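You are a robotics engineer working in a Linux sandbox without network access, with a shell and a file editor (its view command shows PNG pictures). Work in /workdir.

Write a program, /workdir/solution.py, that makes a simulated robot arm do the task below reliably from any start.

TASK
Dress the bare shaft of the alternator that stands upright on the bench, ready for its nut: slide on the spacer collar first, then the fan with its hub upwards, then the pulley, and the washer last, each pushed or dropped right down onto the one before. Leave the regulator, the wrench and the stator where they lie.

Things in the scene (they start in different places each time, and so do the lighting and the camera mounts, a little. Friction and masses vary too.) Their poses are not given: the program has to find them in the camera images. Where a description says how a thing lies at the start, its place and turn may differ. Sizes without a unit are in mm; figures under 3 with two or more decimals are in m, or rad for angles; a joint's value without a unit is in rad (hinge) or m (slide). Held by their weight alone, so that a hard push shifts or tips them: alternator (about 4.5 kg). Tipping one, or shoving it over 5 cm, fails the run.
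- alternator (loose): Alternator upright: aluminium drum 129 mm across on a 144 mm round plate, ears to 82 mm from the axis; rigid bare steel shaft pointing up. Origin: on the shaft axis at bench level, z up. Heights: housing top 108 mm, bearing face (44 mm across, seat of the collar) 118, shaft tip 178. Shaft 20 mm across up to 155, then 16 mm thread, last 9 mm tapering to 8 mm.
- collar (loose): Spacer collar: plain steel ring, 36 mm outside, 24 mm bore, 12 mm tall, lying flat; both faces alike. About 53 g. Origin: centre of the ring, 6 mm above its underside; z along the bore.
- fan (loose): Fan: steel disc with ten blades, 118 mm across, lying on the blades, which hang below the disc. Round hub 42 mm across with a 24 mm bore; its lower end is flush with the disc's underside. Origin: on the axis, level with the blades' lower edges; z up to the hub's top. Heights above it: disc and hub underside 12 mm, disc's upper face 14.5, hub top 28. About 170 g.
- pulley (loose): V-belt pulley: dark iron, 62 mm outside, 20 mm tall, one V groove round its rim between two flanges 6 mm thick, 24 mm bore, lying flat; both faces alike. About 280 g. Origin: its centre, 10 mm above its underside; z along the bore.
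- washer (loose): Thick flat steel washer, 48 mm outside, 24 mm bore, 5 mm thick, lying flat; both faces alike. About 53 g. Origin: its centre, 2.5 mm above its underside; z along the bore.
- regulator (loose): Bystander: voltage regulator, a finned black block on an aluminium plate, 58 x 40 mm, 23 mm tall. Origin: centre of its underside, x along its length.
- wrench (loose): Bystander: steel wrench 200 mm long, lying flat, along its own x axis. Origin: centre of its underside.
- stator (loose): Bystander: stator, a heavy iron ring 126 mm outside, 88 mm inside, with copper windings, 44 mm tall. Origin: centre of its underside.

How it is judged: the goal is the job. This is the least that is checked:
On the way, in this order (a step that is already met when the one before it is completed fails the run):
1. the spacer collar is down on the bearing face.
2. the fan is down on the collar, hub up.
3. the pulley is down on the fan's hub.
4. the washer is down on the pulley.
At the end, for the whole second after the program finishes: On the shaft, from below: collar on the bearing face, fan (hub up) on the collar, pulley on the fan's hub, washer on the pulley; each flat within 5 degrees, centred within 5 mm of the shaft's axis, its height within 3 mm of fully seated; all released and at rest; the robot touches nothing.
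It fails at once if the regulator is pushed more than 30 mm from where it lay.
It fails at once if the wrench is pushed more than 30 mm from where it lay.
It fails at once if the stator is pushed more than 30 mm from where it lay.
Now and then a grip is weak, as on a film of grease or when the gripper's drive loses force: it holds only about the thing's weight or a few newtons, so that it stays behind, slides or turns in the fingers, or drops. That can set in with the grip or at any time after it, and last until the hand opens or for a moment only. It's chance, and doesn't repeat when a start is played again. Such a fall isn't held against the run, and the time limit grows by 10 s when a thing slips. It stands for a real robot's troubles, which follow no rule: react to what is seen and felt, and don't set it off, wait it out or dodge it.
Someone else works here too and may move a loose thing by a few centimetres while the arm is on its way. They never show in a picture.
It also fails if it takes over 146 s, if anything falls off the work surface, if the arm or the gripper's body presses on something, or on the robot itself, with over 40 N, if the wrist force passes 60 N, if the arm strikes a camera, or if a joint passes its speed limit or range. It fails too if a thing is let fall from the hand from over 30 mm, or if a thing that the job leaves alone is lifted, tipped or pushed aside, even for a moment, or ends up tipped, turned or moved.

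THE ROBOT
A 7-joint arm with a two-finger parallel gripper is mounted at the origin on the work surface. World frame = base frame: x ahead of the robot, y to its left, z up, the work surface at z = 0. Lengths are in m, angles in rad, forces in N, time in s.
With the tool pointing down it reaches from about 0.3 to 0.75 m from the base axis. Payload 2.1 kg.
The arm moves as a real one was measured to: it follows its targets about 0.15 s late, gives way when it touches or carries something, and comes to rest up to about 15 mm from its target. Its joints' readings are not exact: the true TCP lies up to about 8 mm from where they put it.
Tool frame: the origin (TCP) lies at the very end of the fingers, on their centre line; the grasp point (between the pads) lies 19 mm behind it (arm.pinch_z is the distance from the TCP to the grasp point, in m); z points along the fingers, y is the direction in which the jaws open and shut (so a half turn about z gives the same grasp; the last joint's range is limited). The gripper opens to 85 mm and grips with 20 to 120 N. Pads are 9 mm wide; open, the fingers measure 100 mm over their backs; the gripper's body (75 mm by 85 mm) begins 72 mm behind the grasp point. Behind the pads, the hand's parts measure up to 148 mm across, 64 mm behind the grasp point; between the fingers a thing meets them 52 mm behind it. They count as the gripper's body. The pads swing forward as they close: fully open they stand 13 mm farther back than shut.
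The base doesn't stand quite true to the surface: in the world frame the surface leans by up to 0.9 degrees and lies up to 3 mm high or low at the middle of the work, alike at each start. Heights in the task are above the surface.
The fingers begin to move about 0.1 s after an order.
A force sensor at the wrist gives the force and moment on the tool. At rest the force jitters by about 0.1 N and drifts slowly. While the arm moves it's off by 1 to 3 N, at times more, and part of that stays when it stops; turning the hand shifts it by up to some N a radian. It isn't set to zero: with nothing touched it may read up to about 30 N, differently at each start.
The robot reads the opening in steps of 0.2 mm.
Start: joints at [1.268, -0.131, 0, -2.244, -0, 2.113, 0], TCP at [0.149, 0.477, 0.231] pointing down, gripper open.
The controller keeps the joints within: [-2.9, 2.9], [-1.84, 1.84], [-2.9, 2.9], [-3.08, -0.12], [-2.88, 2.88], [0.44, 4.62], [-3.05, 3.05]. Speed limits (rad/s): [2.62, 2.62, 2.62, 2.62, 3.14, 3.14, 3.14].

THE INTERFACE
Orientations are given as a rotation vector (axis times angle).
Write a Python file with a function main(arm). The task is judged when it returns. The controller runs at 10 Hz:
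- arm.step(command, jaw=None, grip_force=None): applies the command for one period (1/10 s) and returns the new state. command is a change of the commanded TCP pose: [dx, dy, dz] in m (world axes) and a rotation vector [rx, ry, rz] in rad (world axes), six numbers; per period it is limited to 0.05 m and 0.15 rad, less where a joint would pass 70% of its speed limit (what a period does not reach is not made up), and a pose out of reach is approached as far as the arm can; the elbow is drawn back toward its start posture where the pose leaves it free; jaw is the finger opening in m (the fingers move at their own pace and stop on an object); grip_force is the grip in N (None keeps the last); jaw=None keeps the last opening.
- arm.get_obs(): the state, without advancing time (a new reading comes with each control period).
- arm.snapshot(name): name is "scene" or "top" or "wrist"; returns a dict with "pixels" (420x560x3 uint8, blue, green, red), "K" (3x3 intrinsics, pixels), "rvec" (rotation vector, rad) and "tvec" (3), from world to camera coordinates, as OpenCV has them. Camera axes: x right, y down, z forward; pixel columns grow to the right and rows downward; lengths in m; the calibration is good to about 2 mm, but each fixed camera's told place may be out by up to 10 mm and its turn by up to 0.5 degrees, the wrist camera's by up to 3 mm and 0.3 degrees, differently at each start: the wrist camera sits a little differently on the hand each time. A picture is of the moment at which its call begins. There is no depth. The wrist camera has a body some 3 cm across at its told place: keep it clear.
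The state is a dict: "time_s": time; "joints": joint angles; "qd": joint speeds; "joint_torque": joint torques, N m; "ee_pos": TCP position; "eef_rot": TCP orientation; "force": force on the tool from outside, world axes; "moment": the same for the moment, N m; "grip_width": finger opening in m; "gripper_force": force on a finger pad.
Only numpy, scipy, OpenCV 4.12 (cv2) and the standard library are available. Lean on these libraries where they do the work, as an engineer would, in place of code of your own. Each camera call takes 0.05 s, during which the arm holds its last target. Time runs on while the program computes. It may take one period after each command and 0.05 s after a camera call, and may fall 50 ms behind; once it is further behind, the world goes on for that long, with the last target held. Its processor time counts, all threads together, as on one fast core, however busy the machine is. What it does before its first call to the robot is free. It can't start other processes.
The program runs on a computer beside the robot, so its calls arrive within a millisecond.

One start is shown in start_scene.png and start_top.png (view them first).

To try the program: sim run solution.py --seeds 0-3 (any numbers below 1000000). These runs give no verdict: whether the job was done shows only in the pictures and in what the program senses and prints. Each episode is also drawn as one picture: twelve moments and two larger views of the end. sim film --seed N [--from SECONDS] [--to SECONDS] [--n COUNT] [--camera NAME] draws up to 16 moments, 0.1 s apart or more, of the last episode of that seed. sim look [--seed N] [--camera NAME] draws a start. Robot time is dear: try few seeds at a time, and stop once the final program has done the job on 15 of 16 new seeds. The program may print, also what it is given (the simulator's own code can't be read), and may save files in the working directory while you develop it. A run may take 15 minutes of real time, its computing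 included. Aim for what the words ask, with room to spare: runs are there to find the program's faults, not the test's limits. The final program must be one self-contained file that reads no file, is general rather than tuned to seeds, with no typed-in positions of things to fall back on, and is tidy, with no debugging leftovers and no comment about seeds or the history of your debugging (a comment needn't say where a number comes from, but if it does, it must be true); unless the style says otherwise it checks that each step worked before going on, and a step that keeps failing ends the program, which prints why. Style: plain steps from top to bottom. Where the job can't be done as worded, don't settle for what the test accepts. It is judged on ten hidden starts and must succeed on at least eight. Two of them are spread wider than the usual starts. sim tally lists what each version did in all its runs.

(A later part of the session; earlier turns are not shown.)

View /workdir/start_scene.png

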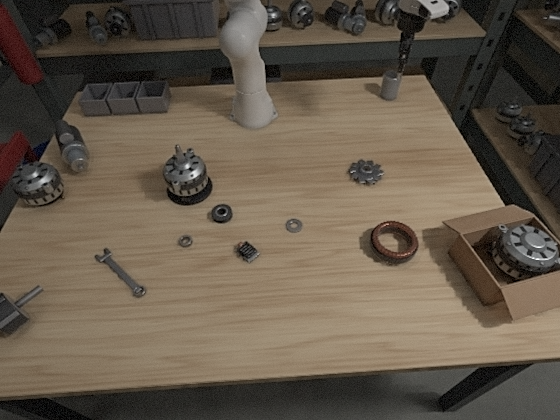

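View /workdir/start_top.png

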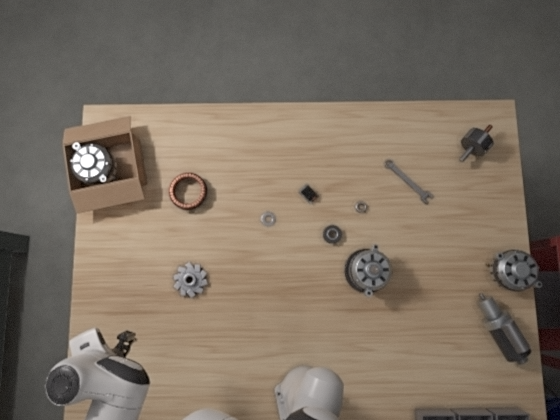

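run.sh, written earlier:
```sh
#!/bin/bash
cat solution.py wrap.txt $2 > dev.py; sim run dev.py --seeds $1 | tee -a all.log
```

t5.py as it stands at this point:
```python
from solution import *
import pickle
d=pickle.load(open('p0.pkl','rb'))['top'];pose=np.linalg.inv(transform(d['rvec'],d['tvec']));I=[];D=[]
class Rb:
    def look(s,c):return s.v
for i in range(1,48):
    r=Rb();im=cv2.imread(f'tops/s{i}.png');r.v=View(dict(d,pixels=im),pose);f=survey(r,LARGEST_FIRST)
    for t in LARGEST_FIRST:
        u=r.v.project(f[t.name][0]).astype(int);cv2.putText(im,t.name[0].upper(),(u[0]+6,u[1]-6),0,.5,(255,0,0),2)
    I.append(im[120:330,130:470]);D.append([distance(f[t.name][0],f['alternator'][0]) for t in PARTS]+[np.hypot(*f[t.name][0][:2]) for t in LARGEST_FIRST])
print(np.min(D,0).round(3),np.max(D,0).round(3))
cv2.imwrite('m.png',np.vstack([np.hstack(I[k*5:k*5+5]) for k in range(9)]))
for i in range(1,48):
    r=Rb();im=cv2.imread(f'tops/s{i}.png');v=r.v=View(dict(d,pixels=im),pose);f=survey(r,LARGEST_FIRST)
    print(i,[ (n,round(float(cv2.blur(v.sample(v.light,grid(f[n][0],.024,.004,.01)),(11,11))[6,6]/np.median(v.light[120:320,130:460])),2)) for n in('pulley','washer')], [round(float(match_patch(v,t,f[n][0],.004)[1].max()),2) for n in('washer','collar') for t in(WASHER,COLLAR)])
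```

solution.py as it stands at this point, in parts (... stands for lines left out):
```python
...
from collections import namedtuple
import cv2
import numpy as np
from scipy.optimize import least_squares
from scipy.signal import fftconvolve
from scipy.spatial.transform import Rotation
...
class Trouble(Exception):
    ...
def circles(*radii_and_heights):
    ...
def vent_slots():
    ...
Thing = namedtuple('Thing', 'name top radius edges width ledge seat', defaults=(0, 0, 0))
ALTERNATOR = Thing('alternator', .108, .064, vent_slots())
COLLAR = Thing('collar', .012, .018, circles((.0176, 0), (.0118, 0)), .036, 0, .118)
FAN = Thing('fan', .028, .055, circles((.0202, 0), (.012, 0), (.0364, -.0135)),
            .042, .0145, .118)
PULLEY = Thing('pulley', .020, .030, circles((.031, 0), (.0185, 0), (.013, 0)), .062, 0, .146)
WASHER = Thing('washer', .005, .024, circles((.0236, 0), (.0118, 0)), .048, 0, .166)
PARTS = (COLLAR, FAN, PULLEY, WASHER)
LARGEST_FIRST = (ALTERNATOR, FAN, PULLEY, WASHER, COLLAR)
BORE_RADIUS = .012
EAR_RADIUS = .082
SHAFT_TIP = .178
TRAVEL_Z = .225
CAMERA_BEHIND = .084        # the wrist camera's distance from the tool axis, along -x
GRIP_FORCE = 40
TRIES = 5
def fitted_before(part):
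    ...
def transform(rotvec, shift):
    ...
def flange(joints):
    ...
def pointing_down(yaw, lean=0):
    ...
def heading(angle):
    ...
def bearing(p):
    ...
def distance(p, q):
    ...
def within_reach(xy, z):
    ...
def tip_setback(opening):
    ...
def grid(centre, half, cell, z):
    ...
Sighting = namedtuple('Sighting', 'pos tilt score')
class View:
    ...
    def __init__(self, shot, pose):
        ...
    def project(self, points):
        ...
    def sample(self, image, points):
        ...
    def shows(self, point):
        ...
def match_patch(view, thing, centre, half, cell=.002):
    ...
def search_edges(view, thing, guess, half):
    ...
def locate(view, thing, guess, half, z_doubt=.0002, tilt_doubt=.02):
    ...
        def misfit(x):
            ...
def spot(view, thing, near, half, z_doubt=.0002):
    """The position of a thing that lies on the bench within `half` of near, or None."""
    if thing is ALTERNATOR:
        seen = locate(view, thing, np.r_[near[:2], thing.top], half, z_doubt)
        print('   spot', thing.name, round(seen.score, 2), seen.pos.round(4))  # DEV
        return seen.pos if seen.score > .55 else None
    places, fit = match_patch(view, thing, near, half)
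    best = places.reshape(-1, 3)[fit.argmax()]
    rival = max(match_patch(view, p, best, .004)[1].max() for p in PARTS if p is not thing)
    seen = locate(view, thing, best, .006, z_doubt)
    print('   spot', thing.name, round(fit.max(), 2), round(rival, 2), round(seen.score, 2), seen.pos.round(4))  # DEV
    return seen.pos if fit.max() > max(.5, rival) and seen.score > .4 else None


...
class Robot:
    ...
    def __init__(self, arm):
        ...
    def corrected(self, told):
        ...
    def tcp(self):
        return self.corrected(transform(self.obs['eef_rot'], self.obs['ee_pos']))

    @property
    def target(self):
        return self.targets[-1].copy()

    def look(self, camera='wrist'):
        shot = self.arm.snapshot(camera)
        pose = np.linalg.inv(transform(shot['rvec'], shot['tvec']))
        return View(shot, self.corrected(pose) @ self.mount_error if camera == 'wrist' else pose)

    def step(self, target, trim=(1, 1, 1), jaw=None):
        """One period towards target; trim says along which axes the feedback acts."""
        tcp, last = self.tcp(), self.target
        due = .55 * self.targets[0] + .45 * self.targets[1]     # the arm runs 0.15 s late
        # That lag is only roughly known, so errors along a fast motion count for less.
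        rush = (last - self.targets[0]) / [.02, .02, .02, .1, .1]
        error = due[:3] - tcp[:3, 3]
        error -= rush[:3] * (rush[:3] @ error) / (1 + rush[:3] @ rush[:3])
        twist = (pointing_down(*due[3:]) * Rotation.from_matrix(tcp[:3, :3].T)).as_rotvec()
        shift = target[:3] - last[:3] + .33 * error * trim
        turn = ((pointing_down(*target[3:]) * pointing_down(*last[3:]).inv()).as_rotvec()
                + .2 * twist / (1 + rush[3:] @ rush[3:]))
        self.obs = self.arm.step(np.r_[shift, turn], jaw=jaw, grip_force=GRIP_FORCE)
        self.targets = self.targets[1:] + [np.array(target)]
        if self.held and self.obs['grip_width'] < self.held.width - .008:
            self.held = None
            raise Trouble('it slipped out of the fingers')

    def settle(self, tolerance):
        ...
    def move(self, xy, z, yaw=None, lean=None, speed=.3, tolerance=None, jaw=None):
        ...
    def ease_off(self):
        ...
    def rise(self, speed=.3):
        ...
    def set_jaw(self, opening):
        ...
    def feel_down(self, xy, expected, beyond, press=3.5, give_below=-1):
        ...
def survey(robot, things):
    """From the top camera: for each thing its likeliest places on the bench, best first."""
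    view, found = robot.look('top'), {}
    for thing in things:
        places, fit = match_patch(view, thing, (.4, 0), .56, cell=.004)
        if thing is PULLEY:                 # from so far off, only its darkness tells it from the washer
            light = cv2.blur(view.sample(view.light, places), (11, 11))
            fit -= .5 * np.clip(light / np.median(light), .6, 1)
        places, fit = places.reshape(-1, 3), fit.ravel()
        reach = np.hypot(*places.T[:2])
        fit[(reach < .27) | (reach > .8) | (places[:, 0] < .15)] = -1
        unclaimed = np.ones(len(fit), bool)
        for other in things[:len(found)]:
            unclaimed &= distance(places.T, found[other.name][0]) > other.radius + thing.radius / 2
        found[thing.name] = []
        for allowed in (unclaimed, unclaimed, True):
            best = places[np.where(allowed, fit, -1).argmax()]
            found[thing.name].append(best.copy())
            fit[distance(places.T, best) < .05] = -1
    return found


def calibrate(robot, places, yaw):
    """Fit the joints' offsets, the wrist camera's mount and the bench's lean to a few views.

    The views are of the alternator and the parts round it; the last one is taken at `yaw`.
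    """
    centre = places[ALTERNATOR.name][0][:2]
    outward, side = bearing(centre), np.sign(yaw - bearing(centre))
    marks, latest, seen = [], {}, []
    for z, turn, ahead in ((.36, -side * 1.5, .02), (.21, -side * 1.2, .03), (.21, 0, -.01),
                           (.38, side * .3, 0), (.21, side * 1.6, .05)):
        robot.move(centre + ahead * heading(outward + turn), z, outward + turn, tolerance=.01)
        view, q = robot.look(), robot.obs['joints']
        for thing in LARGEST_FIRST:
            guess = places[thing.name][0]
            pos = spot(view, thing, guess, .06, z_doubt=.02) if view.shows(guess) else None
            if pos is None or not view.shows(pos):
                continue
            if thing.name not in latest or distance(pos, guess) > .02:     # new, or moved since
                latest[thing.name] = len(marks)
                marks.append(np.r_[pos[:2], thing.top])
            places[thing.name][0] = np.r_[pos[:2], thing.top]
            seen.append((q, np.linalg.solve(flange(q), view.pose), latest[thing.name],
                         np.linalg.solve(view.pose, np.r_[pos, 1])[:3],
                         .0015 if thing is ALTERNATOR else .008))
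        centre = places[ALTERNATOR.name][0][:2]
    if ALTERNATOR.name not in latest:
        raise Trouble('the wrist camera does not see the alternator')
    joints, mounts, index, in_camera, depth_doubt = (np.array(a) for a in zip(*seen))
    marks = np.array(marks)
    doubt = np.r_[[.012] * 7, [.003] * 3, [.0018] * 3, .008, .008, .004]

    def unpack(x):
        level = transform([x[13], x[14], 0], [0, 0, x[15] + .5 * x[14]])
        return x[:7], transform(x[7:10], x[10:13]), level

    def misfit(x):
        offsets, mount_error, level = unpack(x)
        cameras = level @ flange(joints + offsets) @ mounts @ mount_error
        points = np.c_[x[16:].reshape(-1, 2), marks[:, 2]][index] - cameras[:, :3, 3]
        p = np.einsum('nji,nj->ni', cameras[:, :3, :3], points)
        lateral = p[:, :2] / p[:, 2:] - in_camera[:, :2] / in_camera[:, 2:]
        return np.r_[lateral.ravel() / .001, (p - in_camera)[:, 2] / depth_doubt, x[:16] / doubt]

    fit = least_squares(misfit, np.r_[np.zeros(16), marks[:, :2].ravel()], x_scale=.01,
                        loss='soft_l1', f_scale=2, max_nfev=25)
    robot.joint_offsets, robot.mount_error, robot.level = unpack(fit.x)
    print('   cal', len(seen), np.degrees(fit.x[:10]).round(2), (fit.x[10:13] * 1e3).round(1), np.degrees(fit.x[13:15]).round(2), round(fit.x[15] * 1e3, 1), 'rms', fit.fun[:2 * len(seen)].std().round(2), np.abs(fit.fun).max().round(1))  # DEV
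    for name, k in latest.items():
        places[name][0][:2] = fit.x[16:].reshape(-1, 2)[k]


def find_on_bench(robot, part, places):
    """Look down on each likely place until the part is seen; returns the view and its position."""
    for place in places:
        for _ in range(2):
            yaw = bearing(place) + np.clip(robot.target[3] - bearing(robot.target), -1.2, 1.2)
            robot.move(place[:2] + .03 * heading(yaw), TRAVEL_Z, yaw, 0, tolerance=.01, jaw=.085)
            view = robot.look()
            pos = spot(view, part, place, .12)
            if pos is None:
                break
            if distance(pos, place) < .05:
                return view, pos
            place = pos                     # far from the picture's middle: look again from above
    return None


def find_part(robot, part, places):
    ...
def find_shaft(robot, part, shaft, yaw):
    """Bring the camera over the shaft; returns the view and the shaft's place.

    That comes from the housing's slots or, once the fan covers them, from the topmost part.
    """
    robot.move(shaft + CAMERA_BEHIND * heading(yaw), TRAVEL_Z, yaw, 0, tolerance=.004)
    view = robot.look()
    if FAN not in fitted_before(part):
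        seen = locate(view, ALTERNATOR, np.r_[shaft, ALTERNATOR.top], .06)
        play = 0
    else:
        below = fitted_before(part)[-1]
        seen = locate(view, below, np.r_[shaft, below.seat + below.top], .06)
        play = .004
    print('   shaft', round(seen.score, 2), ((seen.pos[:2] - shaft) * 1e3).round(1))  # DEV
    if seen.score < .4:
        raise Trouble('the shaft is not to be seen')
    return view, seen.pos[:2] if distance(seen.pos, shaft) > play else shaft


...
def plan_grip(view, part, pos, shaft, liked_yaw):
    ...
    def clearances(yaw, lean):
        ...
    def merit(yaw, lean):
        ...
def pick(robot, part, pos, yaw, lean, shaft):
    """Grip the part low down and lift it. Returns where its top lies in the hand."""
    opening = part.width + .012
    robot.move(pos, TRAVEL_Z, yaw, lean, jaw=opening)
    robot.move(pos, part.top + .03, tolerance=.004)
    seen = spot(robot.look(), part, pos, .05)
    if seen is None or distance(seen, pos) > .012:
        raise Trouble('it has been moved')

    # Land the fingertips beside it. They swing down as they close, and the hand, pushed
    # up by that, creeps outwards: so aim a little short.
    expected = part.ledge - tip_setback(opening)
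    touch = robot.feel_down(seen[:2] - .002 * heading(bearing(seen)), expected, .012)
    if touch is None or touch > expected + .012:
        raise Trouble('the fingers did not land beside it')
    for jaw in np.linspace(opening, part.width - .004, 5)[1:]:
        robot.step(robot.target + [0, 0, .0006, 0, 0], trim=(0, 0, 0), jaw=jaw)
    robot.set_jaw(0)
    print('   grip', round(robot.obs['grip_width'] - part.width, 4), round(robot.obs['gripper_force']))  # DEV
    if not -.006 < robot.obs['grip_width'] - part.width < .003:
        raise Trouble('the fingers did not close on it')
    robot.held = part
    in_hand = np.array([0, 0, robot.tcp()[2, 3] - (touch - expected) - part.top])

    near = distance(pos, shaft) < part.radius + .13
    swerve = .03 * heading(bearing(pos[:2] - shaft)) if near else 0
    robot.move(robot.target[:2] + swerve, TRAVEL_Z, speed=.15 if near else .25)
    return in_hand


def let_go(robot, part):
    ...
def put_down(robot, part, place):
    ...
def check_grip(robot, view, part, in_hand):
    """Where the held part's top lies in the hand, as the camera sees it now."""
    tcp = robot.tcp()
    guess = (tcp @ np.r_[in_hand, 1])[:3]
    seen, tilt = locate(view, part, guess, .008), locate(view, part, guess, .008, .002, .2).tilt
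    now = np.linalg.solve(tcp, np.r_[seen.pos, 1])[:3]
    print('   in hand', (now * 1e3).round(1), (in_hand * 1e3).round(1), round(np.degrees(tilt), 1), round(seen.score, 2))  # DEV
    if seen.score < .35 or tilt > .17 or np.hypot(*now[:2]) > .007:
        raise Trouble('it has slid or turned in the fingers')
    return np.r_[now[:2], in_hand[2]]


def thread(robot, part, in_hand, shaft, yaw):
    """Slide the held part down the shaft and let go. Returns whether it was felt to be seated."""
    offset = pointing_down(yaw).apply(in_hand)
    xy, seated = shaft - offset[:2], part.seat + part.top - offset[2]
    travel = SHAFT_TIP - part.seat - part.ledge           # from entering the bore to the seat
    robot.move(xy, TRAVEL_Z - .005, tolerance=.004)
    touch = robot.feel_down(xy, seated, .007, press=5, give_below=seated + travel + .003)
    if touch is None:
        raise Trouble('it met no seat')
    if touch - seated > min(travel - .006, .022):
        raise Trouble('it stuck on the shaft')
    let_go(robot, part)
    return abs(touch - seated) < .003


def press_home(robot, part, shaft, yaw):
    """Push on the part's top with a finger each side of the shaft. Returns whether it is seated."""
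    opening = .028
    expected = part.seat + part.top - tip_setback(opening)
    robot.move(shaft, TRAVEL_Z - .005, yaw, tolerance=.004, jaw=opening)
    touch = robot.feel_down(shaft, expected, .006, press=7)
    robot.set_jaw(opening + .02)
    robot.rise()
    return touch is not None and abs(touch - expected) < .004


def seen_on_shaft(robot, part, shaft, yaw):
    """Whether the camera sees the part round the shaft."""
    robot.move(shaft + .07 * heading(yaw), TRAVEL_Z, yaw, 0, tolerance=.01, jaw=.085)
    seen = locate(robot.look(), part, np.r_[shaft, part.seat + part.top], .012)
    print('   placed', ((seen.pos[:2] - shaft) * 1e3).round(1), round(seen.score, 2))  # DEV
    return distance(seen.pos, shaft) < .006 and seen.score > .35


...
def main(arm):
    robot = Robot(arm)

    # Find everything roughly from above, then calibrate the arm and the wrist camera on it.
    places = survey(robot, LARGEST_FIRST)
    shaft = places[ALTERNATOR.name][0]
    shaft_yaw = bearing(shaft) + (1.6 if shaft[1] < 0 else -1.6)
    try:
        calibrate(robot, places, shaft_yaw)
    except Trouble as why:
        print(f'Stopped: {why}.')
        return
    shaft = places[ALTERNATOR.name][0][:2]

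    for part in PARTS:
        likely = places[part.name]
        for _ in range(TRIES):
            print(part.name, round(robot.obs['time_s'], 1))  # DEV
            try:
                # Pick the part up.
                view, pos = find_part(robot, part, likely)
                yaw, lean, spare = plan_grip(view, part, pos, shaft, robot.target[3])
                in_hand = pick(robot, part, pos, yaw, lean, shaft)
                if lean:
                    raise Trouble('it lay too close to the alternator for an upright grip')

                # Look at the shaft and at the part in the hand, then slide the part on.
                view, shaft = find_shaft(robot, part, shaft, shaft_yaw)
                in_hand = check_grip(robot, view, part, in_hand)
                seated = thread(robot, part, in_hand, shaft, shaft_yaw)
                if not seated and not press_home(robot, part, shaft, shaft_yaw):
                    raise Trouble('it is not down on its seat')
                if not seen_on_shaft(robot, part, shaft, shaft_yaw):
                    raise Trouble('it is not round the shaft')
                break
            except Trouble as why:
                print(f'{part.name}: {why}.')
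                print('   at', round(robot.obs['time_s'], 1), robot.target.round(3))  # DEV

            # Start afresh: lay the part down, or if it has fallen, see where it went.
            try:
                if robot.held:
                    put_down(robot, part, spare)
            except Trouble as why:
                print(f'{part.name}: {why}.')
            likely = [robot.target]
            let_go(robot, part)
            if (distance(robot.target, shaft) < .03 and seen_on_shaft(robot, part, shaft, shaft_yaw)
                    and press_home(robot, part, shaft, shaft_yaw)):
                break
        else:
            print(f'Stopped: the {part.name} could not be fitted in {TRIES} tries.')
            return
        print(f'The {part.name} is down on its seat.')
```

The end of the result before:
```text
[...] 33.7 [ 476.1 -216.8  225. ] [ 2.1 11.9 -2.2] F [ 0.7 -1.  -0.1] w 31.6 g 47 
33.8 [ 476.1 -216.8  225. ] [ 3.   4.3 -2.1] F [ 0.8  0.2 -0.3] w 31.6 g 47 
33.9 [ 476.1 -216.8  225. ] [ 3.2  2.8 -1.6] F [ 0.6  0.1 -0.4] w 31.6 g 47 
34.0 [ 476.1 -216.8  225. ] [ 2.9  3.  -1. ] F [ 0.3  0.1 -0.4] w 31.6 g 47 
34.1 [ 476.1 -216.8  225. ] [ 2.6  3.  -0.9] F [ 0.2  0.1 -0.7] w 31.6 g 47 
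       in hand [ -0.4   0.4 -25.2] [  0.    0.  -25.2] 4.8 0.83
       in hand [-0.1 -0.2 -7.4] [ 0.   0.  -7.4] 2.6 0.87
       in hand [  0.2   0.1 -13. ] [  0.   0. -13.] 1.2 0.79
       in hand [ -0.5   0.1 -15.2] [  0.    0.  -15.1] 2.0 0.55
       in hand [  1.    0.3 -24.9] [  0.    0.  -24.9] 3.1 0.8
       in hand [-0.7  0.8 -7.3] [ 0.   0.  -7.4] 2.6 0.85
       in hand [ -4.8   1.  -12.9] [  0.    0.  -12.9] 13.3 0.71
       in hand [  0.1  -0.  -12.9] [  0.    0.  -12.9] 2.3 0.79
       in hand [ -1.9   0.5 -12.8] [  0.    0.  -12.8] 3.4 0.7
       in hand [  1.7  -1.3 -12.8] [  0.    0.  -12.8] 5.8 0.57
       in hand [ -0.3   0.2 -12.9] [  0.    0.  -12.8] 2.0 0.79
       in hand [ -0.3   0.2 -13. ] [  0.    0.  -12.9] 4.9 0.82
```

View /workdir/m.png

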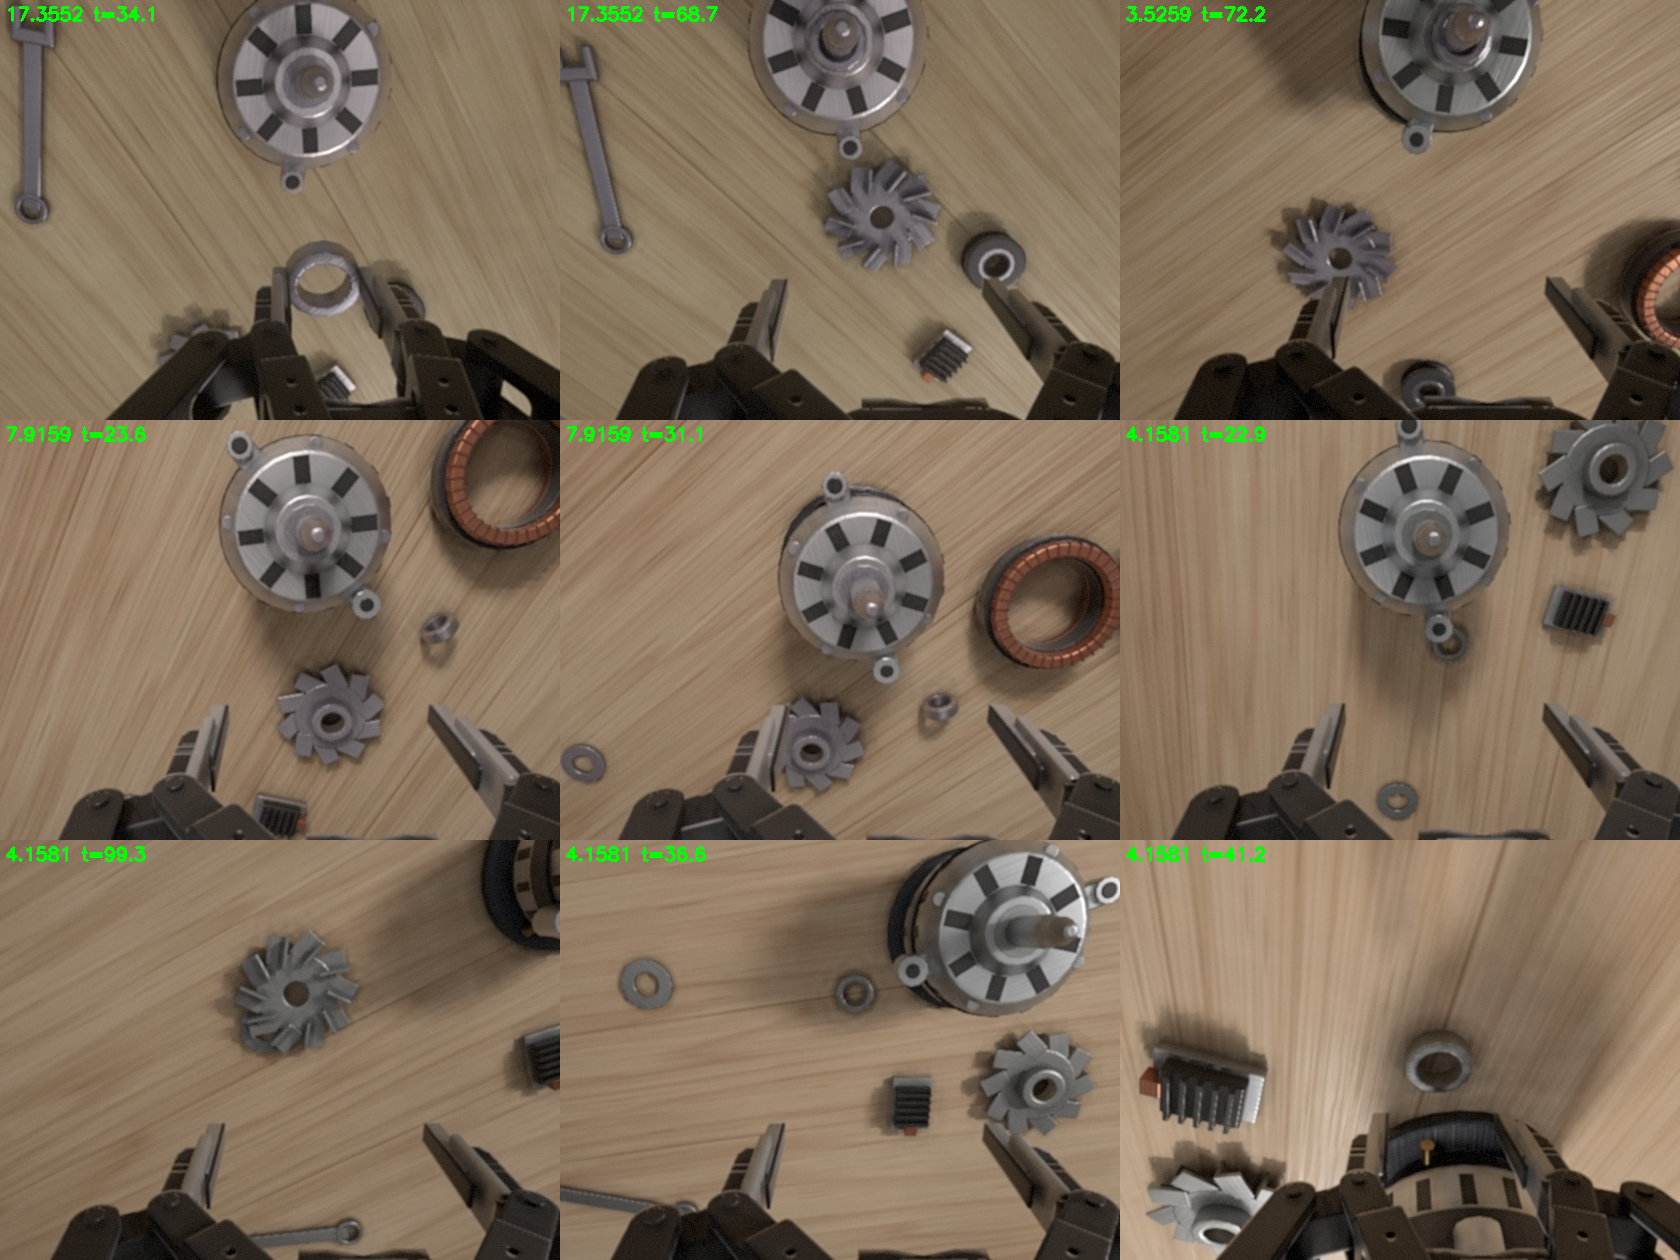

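```bash
cd /workdir; python3 - <<'E'
s=open('solution.py').read()
def rep(a,b):
    global s
    assert s.count(a)==1,a
    s=s.replace(a,b)
rep("self.obs['grip_width'] < self.held.width - .008:","self.obs['grip_width'] < 2 * BORE_RADIUS:")
rep("(places[:, 0] < .15)] = -1","(places[:, 0] < .15) | (abs(places[:, 1]) > .55)] = -1")
rep(".705 ** 2",".708 ** 2")
rep("""    for jaw in np.linspace(opening, part.width - .004, 5)[1:]:
        robot.step(robot.target + [0, 0, .0006, 0, 0], trim=(0, 0, 0), jaw=jaw)
    robot.set_jaw(0)
    print('   grip', round(robot.obs['grip_width'] - part.width, 4), round(robot.obs['gripper_force']))  # DEV
    if not -.006 < robot.obs['grip_width'] - part.width < .003:
        raise Trouble('the fingers did not close on it')
""","""    landed = robot.target
    for _ in range(3):
        for s in (.25, .5, .75, 1):
            robot.step(landed + [0, 0, .0024 * s, 0, 0], trim=(0, 0, 0), jaw=opening - .016 * s)
        robot.set_jaw(0)
        print('   grip', round(robot.obs['grip_width'] - part.width, 4), round(robot.obs['gripper_force']))  # DEV
        if not robot.spans(part):
            raise Trouble('the fingers did not close on it')
        if robot.obs['gripper_force'] > GRIP_FORCE / 2:
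            break
        print(f'{part.name}: the grip feels weak, gripping again.')
        robot.set_jaw(opening)
    else:
        raise Trouble('the grip stays weak')
""")
rep("""    def look(self, camera""","""    def spans(self, part):
        \"\"\"Whether the fingers stand as far apart as the part is wide, less what they flex.\"\"\"
        return -.007 < self.obs['grip_width'] - part.width < .003

    def look(self, camera""")
rep("if seen.score < .35 or tilt > .17 or np.hypot(*now[:2]) > .007:","if not robot.spans(part) or seen.score < .3 or tilt > .17 or np.hypot(*now[:2]) > .007:")
rep("return abs(touch - seated) < .003","return abs(touch - seated) < .0035")
rep("expected, .006, press=7)","expected, .007, press=7)")
rep("abs(touch - expected) < .004","abs(touch - expected) < .005")
rep("    if seen.score < .4:\n","    if seen.score < .33:\n")
rep("seen.score > .35","seen.score > .33")
rep("and seen.score > .4 else","and seen.score > .36 else")
a=s.index("def calibrate(");b=s.index("def find_on_bench(")
s=s[:a]+'''def sight_landmarks(robot, places, last_yaw):
    """Photograph the alternator, and the parts near it, from five hand poses.

    Returns a row for each thing seen in each picture: the joints, the camera's pose on the
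    last joint, the thing's index in LARGEST_FIRST and its position in the camera's frame.
    """
    rows = []
    outward = bearing(places[ALTERNATOR.name][0])
    side = np.sign(last_yaw - outward)
    for z, turn, ahead in ((.36, -1.5, .02), (.21, -1.2, .03), (.21, 0, -.01),
                           (.38, .3, 0), (.21, 1.6, .05)):
        yaw = outward + side * turn
        robot.move(places[ALTERNATOR.name][0][:2] + ahead * heading(yaw), z, yaw, tolerance=.01)
        view, joints = robot.look(), robot.obs['joints']
        for index, thing in enumerate(LARGEST_FIRST):
            guess = places[thing.name][0]
            pos = spot(view, thing, guess, .06, z_doubt=.02) if view.shows(guess) else None
            if pos is not None and view.shows(pos):
                guess[:2] = pos[:2]
                rows.append((joints, np.linalg.solve(flange(joints), view.pose), index,
                             np.linalg.solve(view.pose, np.r_[pos, 1])[:3]))
    return rows


def calibrate(robot, places, last_yaw):
    """Fit the joints' offsets, the wrist camera's mount and the bench's lean to what is seen.

    Returns the shaft's place, or None if too few views of the alternator agree on it.
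    """
    rows = sight_landmarks(robot, places, last_yaw)
    if not rows:
        return None
    joints, mounts, index, seen = (np.array(column) for column in zip(*rows))
    marks = np.array([places[thing.name][0] for thing in LARGEST_FIRST])
    depth_doubt = np.where(index == 0, .0015, .008)
    doubt = np.r_[[.012] * 7, [.003] * 3, [.0018] * 3, .008, .008, .004, [.1] * 10]

    def corrections(x):
        level = transform([x[13], x[14], 0], [0, 0, x[15] + .5 * x[14]])    # tilts about x = 0.5
        return x[:7], transform(x[7:10], x[10:13]), level

    def misfit(x):
        offsets, mount_error, level = corrections(x)
        cameras = level @ flange(joints + offsets) @ mounts @ mount_error
        points = marks + np.c_[x[16:].reshape(5, 2), np.zeros(5)]
        p = np.einsum('nji,nj->ni', cameras[:, :3, :3], points[index] - cameras[:, :3, 3])
        aside = p[:, :2] / p[:, 2:] - seen[:, :2] / seen[:, 2:]
        return np.r_[aside.ravel() / .001, (p - seen)[:, 2] / depth_doubt, x / doubt]

    x = np.zeros(len(doubt))
    for loss in ('soft_l1', 'cauchy'):      # the second pass ignores a part moved meanwhile
        x = least_squares(misfit, x, x_scale=.01, loss=loss, f_scale=2, max_nfev=25).x
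    aside = np.hypot(*misfit(x)[:2 * len(rows)].reshape(-1, 2).T)[index == 0]
    print('   cal', len(seen), np.degrees(x[:10]).round(2), (x[10:13] * 1e3).round(1), np.degrees(x[13:15]).round(2), round(x[15] * 1e3, 1), 'aside', aside.round(1))  # DEV
    if len(aside) < 4 or aside.max() > 5:
        return None
    robot.joint_offsets, robot.mount_error, robot.level = corrections(x)
    return marks[0, :2] + x[16:18]


'''+s[b:]
a=s.index("    places = survey(robot, LARGEST_FIRST)\n    shaft = ");b=s.index("    for part in PARTS:\n        likely")
s=s[:a]+'''    places = survey(robot, LARGEST_FIRST)
    outward = bearing(places[ALTERNATOR.name][0])
    shaft_yaw = outward + (1.6 if outward < 0 else -1.6)    # side-on, which needs least reach
    for _ in range(2):
        shaft = calibrate(robot, places, shaft_yaw)
        if shaft is not None:
            break
    else:
        print('Stopped: the wrist camera gets no consistent view of the alternator.')
        return

'''+s[b:]
open('solution.py','w').write(s)
E
python3 - <<'E'
import sys;sys.path.insert(0,'/workdir')
import os;os.chdir('/workdir')
exec(open('t5.py').read().split("print(np.min")[0])
D=np.array(D)
for k,n in enumerate(['dC','dF','dP','dW']):print(n,np.argsort(D[:,k])[:3]+1)
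for k,n in enumerate(['A','F','P','W','C']):print(n,np.argsort(D[:,4+k])[:3]+1,np.argsort(-D[:,4+k])[:3]+1)
E
./run.sh 14,32,28,41 | grep -v "spot alt"
```

```text
dC [27 23  1]
dF [24 32 15]
dP [18 43 41]
dW [23 33 11]
A [ 7 40 28] [14 27 43]
F [45 22 11] [12 42 26]
P [21 35 30] [39 23 31]
W [22 30 23] [47 31 24]
C [ 8  5 15] [ 7  2 33]
seed 14: ran (89.32 s, 0.32 s of it while the program computed)
  peaks (forces smoothed over 0.04 s; joint_speed as a share of its limit): {'wrist_N': 20.84, 'joint_speed': 0.46}
  printed:
    REC 9.6106
       spot fan 0.9 0.01 0.59 [0.5192 0.0184 0.0195]
       spot washer 0.97 0.64 0.66 [ 0.5743 -0.2135  0.0091]
       spot washer 0.98 0.62 0.83 [ 0.5735 -0.2102  0.0092]
       spot washer 0.97 0.61 0.86 [ 0.5782 -0.2082  0.0103]
       spot fan 0.9 -0.05 0.55 [0.5258 0.0214 0.0178]
       spot washer 0.98 0.65 0.75 [ 0.5796 -0.2117  0.0103]
       cal 11 [-0.02  0.26  0.04 -0.11  1.41 -0.57  0.43  0.07  0.07  0.04] [ 0.6 -1.5 -0.5] [0.14 0.18] 0.1 aside [0.  0.2 0.3 0.1 0.1]
    collar 10.6
       spot collar 0.9 0.63 0.88 [0.5008 0.3311 0.012 ]
       plan 1.2 0 [0.038 0.357 0.338]
       spot collar 0.83 0.57 0.93 [0.5007 0.3301 0.012 ]
       touch -0.0058 err -2.9 [-1.8 -1.3  4.1] [0.0002 0.0002 0.0032]
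       grip -0.0022 42
       shaft 0.84 [0.1 0.2]
       in hand [  0.6  -0.5 -12.8] [  0.    0.  -12.8] 0.9 0.85
       side 0.1154 [-1.5  0.7  4.7]
       touch 0.1153 err -1.8 [-1.1  0.4  5.6] [ 0.0002 -0.0001  0.0069]
       placed [-0.3 -0.2] 0.57
    The collar is down on its seat.
    fan 31.2
       spot fan 0.88 -0.04 0.63 [0.5187 0.038  0.028 ]
       plan 1.2 0 [1.   0.08 0.14]
       spot fan 0.84 -0.13 0.64 [0.5182 0.0375 0.028 ]
       touch 0.0083 err -2.2 [-1.2 -0.2  3.9] [0.0005 0.0003 0.0031]
       grip -0.0028 46
       shaft 0.86 [-0.1  0. ]
       in hand [  0.9  -0.4 -14.9] [  0.    0.  -14.8] 1.4 0.64
       touch 0.1292 err -1.9 [-1.1 -0.   5.6] [ 0.0002 -0.0001  0.007 ]
       placed [ 1.9 -0.5] 0.53
    The fan is down on its seat.
    pulley 49.9
       spot pulley 0.93 0.65 0.87 [0.5592 0.2662 0.02  ]
       plan 1.2 0 [0.113 0.272 0.255]
       spot pulley 0.95 0.33 0.87 [0.5597 0.2648 0.02  ]
       touch -0.0119 err -2.9 [-1.4 -0.8  4.5] [0.0002 0.0001 0.0053]
       grip -0.0024 20
    pulley: the grip feels weak, gripping again.
       grip -0.0035 46
       shaft 0.51 [ 1.9 -0.2]
       in hand [  5.   -0.3 -25. ] [  0.   0. -25.] 2.8 0.82
       touch 0.1393 err -1.7 [-1.1  0.1  5.3] [ 0.0003 -0.0001  0.0069]
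       placed [ 1.9 -0.8] 0.75
    The pulley is down on its seat.
    washer 70.5
       spot washer 0.98 0.63 0.88 [ 0.5693 -0.193   0.005 ]
       plan 1.2 0 [0.075 0.035 0.18 ]
       spot washer 0.95 0.57 0.96 [ 0.5692 -0.1931  0.005 ]
       touch -0.0071 err -1.8 [-1.1  0.3  3.8] [ 0.0007 -0.0001  0.0041]
       grip -0.0032 41
       shaft 0.75 [ 1.8 -0.8]
       in hand [ 0.2 -0.2 -7.1] [ 0.   0.  -7.1] 1.9 0.88
       touch 0.1621 err -1.8 [-1.3  0.5  5.8] [0.0002 0.0002 0.0075]
       placed [-0.2 -0.1] 0.96
    The washer is down on its seat.
seed 32: ran (85.33 s, 0.23 s of it while the program computed)
  peaks (forces smoothed over 0.04 s; joint_speed as a share of its limit): {'wrist_N': 19.74, 'joint_speed': 0.37}
  printed:
    REC 6.3065
       spot fan 0.86 0.17 0.64 [ 0.5565 -0.0044  0.0355]
       spot fan 0.89 0.15 0.59 [ 0.5574 -0.009   0.0398]
       spot collar 0.94 0.54 0.77 [ 0.6132 -0.1663  0.0235]
       cal 8 [-0.02  0.04 -0.02 -0.02  1.4  -0.66 -0.   -0.01  0.07 -0.  ] [ 1.6 -1.1 -0. ] [0.07 0.  ] -1.5 aside [0.4 0.3 0.2 0.5 0.1]
    collar 10.5
       spot collar 0.94 0.55 0.9 [ 0.599  -0.1522  0.012 ]
       plan -1.2 0 [0.104 0.182 0.164]
       spot collar 0.85 0.53 0.91 [ 0.5999 -0.1521  0.012 ]
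       touch -0.0029 err -0.0 [-3.   0.3  5.1] [ 0.0009 -0.0001  0.0037]
       grip -0.0024 43
       shaft 0.93 [-0.2 -0.3]
       in hand [  0.   -0.3 -13. ] [  0.    0.  -12.9] 3.5 0.77
       side 0.1164 [-2.2 -0.5  4.9]
       side 0.1164 [-1.9 -0.6  4.7]
       touch 0.1164 err -0.8 [-2.  -0.4  5.8] [0.0005 0.0002 0.0056]
       placed [2.6 0.4] 0.57
    The collar is down on its seat.
    fan 29.1
       spot fan 0.86 0.14 0.67 [0.5455 0.0045 0.028 ]
       plan -1.6 0 [1.    0.027 0.031]
       spot fan 0.79 0.2 0.69 [0.5463 0.0047 0.028 ]
       touch 0.0096 err -1.0 [-1.4 -0.3  3.5] [ 0.0008 -0.0007  0.0044]
       grip -0.0021 41
       shaft 0.93 [0.1 0.3]
       in hand [ -2.1   0.1 -17.8] [  0.    0.  -15.1] 2.6 0.55
       touch 0.1303 err -0.6 [-1.4 -0.4  5.2] [0.     0.     0.0027]
       placed [ 1.1 -0.7] 0.6
    The fan is down on its seat.
    pulley 47.5
       spot pulley 0.98 0.27 0.9 [0.397  0.3799 0.02  ]
       plan -1.2 0 [6.80564687e+35 1.66000000e-01 3.11000000e-01]
       spot pulley 0.97 0.27 0.91 [0.3954 0.3807 0.02  ]
       touch -0.012 err -2.9 [-1.5 -1.4  5.7] [0.     0.0001 0.0028]
       grip -0.0033 45
       shaft 0.61 [ 1.1 -1. ]
       in hand [  1.8  -0.3 -24.8] [  0.    0.  -24.8] 1.1 0.8
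       touch 0.1404 err -0.8 [-0.9 -0.1  5.3] [0.0004 0.0002 0.0068]
       placed [1.5 0.9] 0.74
    The pulley is down on its seat.
    washer 67.4
       spot washer 0.98 0.64 0.84 [ 0.5301 -0.3031  0.005 ]
       plan -1.2 0 [0.075 0.338 0.315]
       spot washer 0.96 0.51 0.92 [ 0.5307 -0.3034  0.0051]
       touch -0.0049 err 0.4 [-3.   1.4  4.3] [ 0.0005 -0.0006  0.0027]
       grip -0.003 44
       shaft 0.73 [1.5 0.9]
       in hand [-0.3 -0.2 -7.4] [ 0.   0.  -7.3] 1.5 0.82
       touch 0.163 err -0.7 [-1.4 -0.6  5.5] [0.0001 0.     0.0072]
       placed [-0.4 -0.2] 0.96
    The washer is down on its seat.
seed 28: ran (87.61 s, 0.31 s of it while the program computed)
  peaks (forces smoothed over 0.04 s; joint_speed as a share of its limit): {'wrist_N': 16.65, 'joint_speed': 0.44}
  printed:
    REC 14.0499
       spot fan 0.91 -0.05 0.57 [ 0.5984 -0.2259  0.0229]
       spot fan 0.88 -0.09 0.57 [ 0.5938 -0.2172  0.0286]
       spot pulley 0.97 0.35 0.83 [0.5653 0.0824 0.0116]
       spot fan 0.88 -0.06 0.59 [ 0.6005 -0.2188  0.0315]
       cal 9 [-0.01 -0.04 -0.02 -0.14  1.43 -0.48  0.51 -0.13 -0.04 -0.01] [2.4 0.  0.1] [ 0.05 -0.07] -0.3 aside [0.6 0.3 0.2 0.6 0.3]
    collar 11.8
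       spot collar 0.88 0.54 0.92 [0.6712 0.0575 0.012 ]
       plan 1.2 0 [0.032 0.201 0.224]
       spot collar 0.8 0.55 0.96 [0.6714 0.0572 0.012 ]
       touch -0.0013 err 1.6 [-2.3  0.   3.7] [0.0011 0.0003 0.0029]
       grip -0.0017 9
    collar: the grip feels weak, gripping again.
       grip -0.0035 41
       shaft 0.9 [0.2 0.1]
       in hand [  0.6  -0.2 -12.8] [  0.    0.  -12.8] 3.2 0.79
       side 0.1184 [-2.5  1.   4.2]
       touch 0.1184 err 1.2 [-1.9  0.8  5.3] [ 0.0006 -0.0003  0.004 ]
       placed [1.6 0.4] 0.61
    The collar is down on its seat.
    fan 31.5
       spot fan 0.87 -0.02 0.62 [ 0.5936 -0.2104  0.028 ]
       plan 1.0 0 [1.    0.027 0.1  ]
       spot fan 0.83 0.02 0.64 [ 0.5936 -0.2107  0.028 ]
       touch 0.0126 err 2.1 [-0.7  0.2  4.3] [ 0.0009 -0.0008  0.0062]
       grip -0.0021 43
       shaft 0.9 [0.1 0.1]
       in hand [ -0.2   0.2 -15.2] [  0.    0.  -15.2] 1.0 0.57
       touch 0.1321 err 1.3 [-1.3  0.3  5. ] [ 0.0007 -0.0011  0.0057]
       placed [ 1.1 -0. ] 0.56
    The fan is down on its seat.
    pulley 49.5
       spot pulley 0.98 0.27 0.92 [0.5705 0.1007 0.02  ]
       plan 1.2 0 [0.054 0.18  0.18 ]
       spot pulley 0.97 0.31 0.91 [0.5702 0.1002 0.02  ]
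       touch -0.0086 err 0.4 [-3.2 -0.7  5. ] [0.0002 0.0001 0.0038]
       grip -0.0017 46
       shaft 0.57 [1. 0.]
       in hand [  0.2   0.7 -25.4] [  0.    0.  -25.4] 7.0 0.81
       touch 0.1419 err 1.3 [-1.2  0.2  6.2] [ 0.0008 -0.0003  0.0071]
       placed [0.9 0.3] 0.8
    The pulley is down on its seat.
    washer 67.4
       spot washer 0.98 0.65 0.89 [0.4678 0.3955 0.005 ]
       plan 1.2 0 [6.80564687e+35 4.35000000e-01 4.43000000e-01]
       spot washer 0.93 0.53 0.95 [0.4683 0.3945 0.005 ]
       touch -0.0062 err -0.9 [-2.7 -2.   5.3] [0.0006 0.0005 0.0026]
       grip -0.0039 42
       shaft 0.83 [0.7 0.2]
       in hand [ 0.5  0.4 -7.3] [ 0.   0.  -7.3] 4.1 0.87
       side 0.165 [-1.5  0.6  4.9]
       touch 0.165 err 1.3 [-1.6  0.7  6.4] [ 0.0007 -0.0003  0.0068]
       placed [0.9 1.7] 0.95
    The washer is down on its seat.
seed 41: ran (100.17 s, 0.32 s of it while the program computed)
  peaks (forces smoothed over 0.04 s; joint_speed as a share of its limit): {'wrist_N': 14.4, 'joint_speed': 0.49}; upsets: ['collar was moved 15 mm at 18.9 s']
  printed:
    REC 7.0995
       spot pulley 0.99 0.29 0.88 [ 0.6148 -0.0767  0.0314]
       spot collar 0.16 0.1 0.02 [0.705 0.086 0.012]
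       spot pulley 0.98 0.27 0.91 [ 0.6128 -0.0725  0.0278]
       spot collar 0.17 0.11 0.06 [0.6012 0.0866 0.0076]
       spot fan 0.91 -0.06 0.54 [0.5467 0.2336 0.0147]
       spot pulley 0.96 0.36 0.84 [ 0.6135 -0.0812  0.0269]
       spot collar 0.1 0.06 0.02 [0.701 0.086 0.012]
       spot pulley 0.91 0.35 0.87 [ 0.6085 -0.0744  0.0249]
       spot collar 0.17 0.1 0.03 [0.693 0.08  0.012]
       cal 9 [-0.02  0.25  0.15  0.11  1.48 -0.56  0.45  0.08 -0.05 -0.  ] [1.1 0.2 0.4] [0.15 0.05] -1.9 aside [0.4 0.3 0.2 0.5 0.4]
    collar 9.8
       spot collar 0.15 0.1 0.02 [0.7178 0.1373 0.012 ]
       spot collar 0.23 0.15 -0.03 [0.5893 0.1252 0.012 ]
       spot collar 0.91 0.55 0.88 [ 0.554  -0.2885  0.012 ]
       plan 0.0 0 [0.093 0.163 0.229]
       spot collar 0.8 0.53 0.92 [ 0.553  -0.2885  0.012 ]
       touch -0.0047 err -1.9 [-1.5  0.6  3.7] [ 0.0005 -0.0003  0.0031]
       grip -0.0022 42
       shaft 0.92 [-0.2  0.2]
       in hand [ -0.1  -0.  -12.9] [  0.    0.  -12.8] 3.8 0.8
       side 0.1153 [-2.2 -0.2  4.6]
       touch 0.1153 err -1.9 [-2.4 -0.2  5.1] [ 0.0003 -0.      0.0045]
       placed [ 0.9 -1.4] 0.63
    The collar is down on its seat.
    fan 36.9
       spot fan 0.87 -0.01 0.62 [0.5385 0.2479 0.028 ]
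       plan -1.2 0 [1.    0.08  0.213]
       spot fan 0.8 0.05 0.69 [0.5373 0.2481 0.028 ]
       touch 0.0076 err -2.9 [-1.8 -0.9  5.1] [0.0006 0.0003 0.0024]
       grip -0.0019 42
       shaft 0.91 [ 0.1 -0.5]
       in hand [  0.2   0.4 -17.2] [  0.   0. -15.] 0.9 0.63
       side 0.1292 [-1.9  1.3  3.3]
       side 0.1292 [-1.3  1.3  3.6]
       touch 0.1292 err -1.8 [-1.7  0.9  5.1] [ 0.0007 -0.0002  0.0052]
       placed [-1.1  1.2] 0.62
    The fan is down on its seat.
    pulley 55.7
       spot pulley 0.98 0.33 0.91 [ 0.604  -0.0647  0.02  ]
       plan 2.6 0 [0.028 0.02  0.166]
       spot pulley 0.97 0.26 0.91 [ 0.6058 -0.0654  0.02  ]
       touch -0.0113 err -2.2 [-1.   0.3  5. ] [-0.0002  0.      0.0023]
       grip -0.0017 46
       shaft 0.58 [-1.1  1.5]
       in hand [  2.6   0.1 -25.2] [  0.    0.  -25.2] 2.7 0.82
       touch 0.1391 err -1.8 [-0.8  0.1  5.5] [ 0.0005 -0.0001  0.0067]
       placed [0.7 0.2] 0.78
    The pulley is down on its seat.
    washer 80.6
       spot washer 0.98 0.62 0.85 [0.4462 0.339  0.005 ]
       plan -1.2 0 [6.80564687e+35 1.74000000e-01 3.08000000e-01]
       spot washer 0.94 0.5 0.94 [0.4451 0.3388 0.005 ]
       touch -0.0087 err -3.4 [-2.7 -2.   5.7] [0.0004 0.0003 0.0025]
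       grip -0.003 43
       shaft 0.73 [ 1.  -0.2]
       in hand [ 1.2  0.1 -7.3] [ 0.   0.  -7.3] 0.9 0.89
       touch 0.1621 err -1.6 [-1.2 -0.1  5.1] [ 0.0007 -0.      0.0063]
       placed [1.1 0.1] 0.96
    The washer is down on its seat.
seed 14 drawn, picture: /workdir/pics/film_20_14.png
seed 28 drawn, picture: /workdir/pics/film_20_28.png
seed 32 drawn, picture: /workdir/pics/film_20_32.png
seed 41 drawn, picture: /workdir/pics/film_20_41.png
4 run
```

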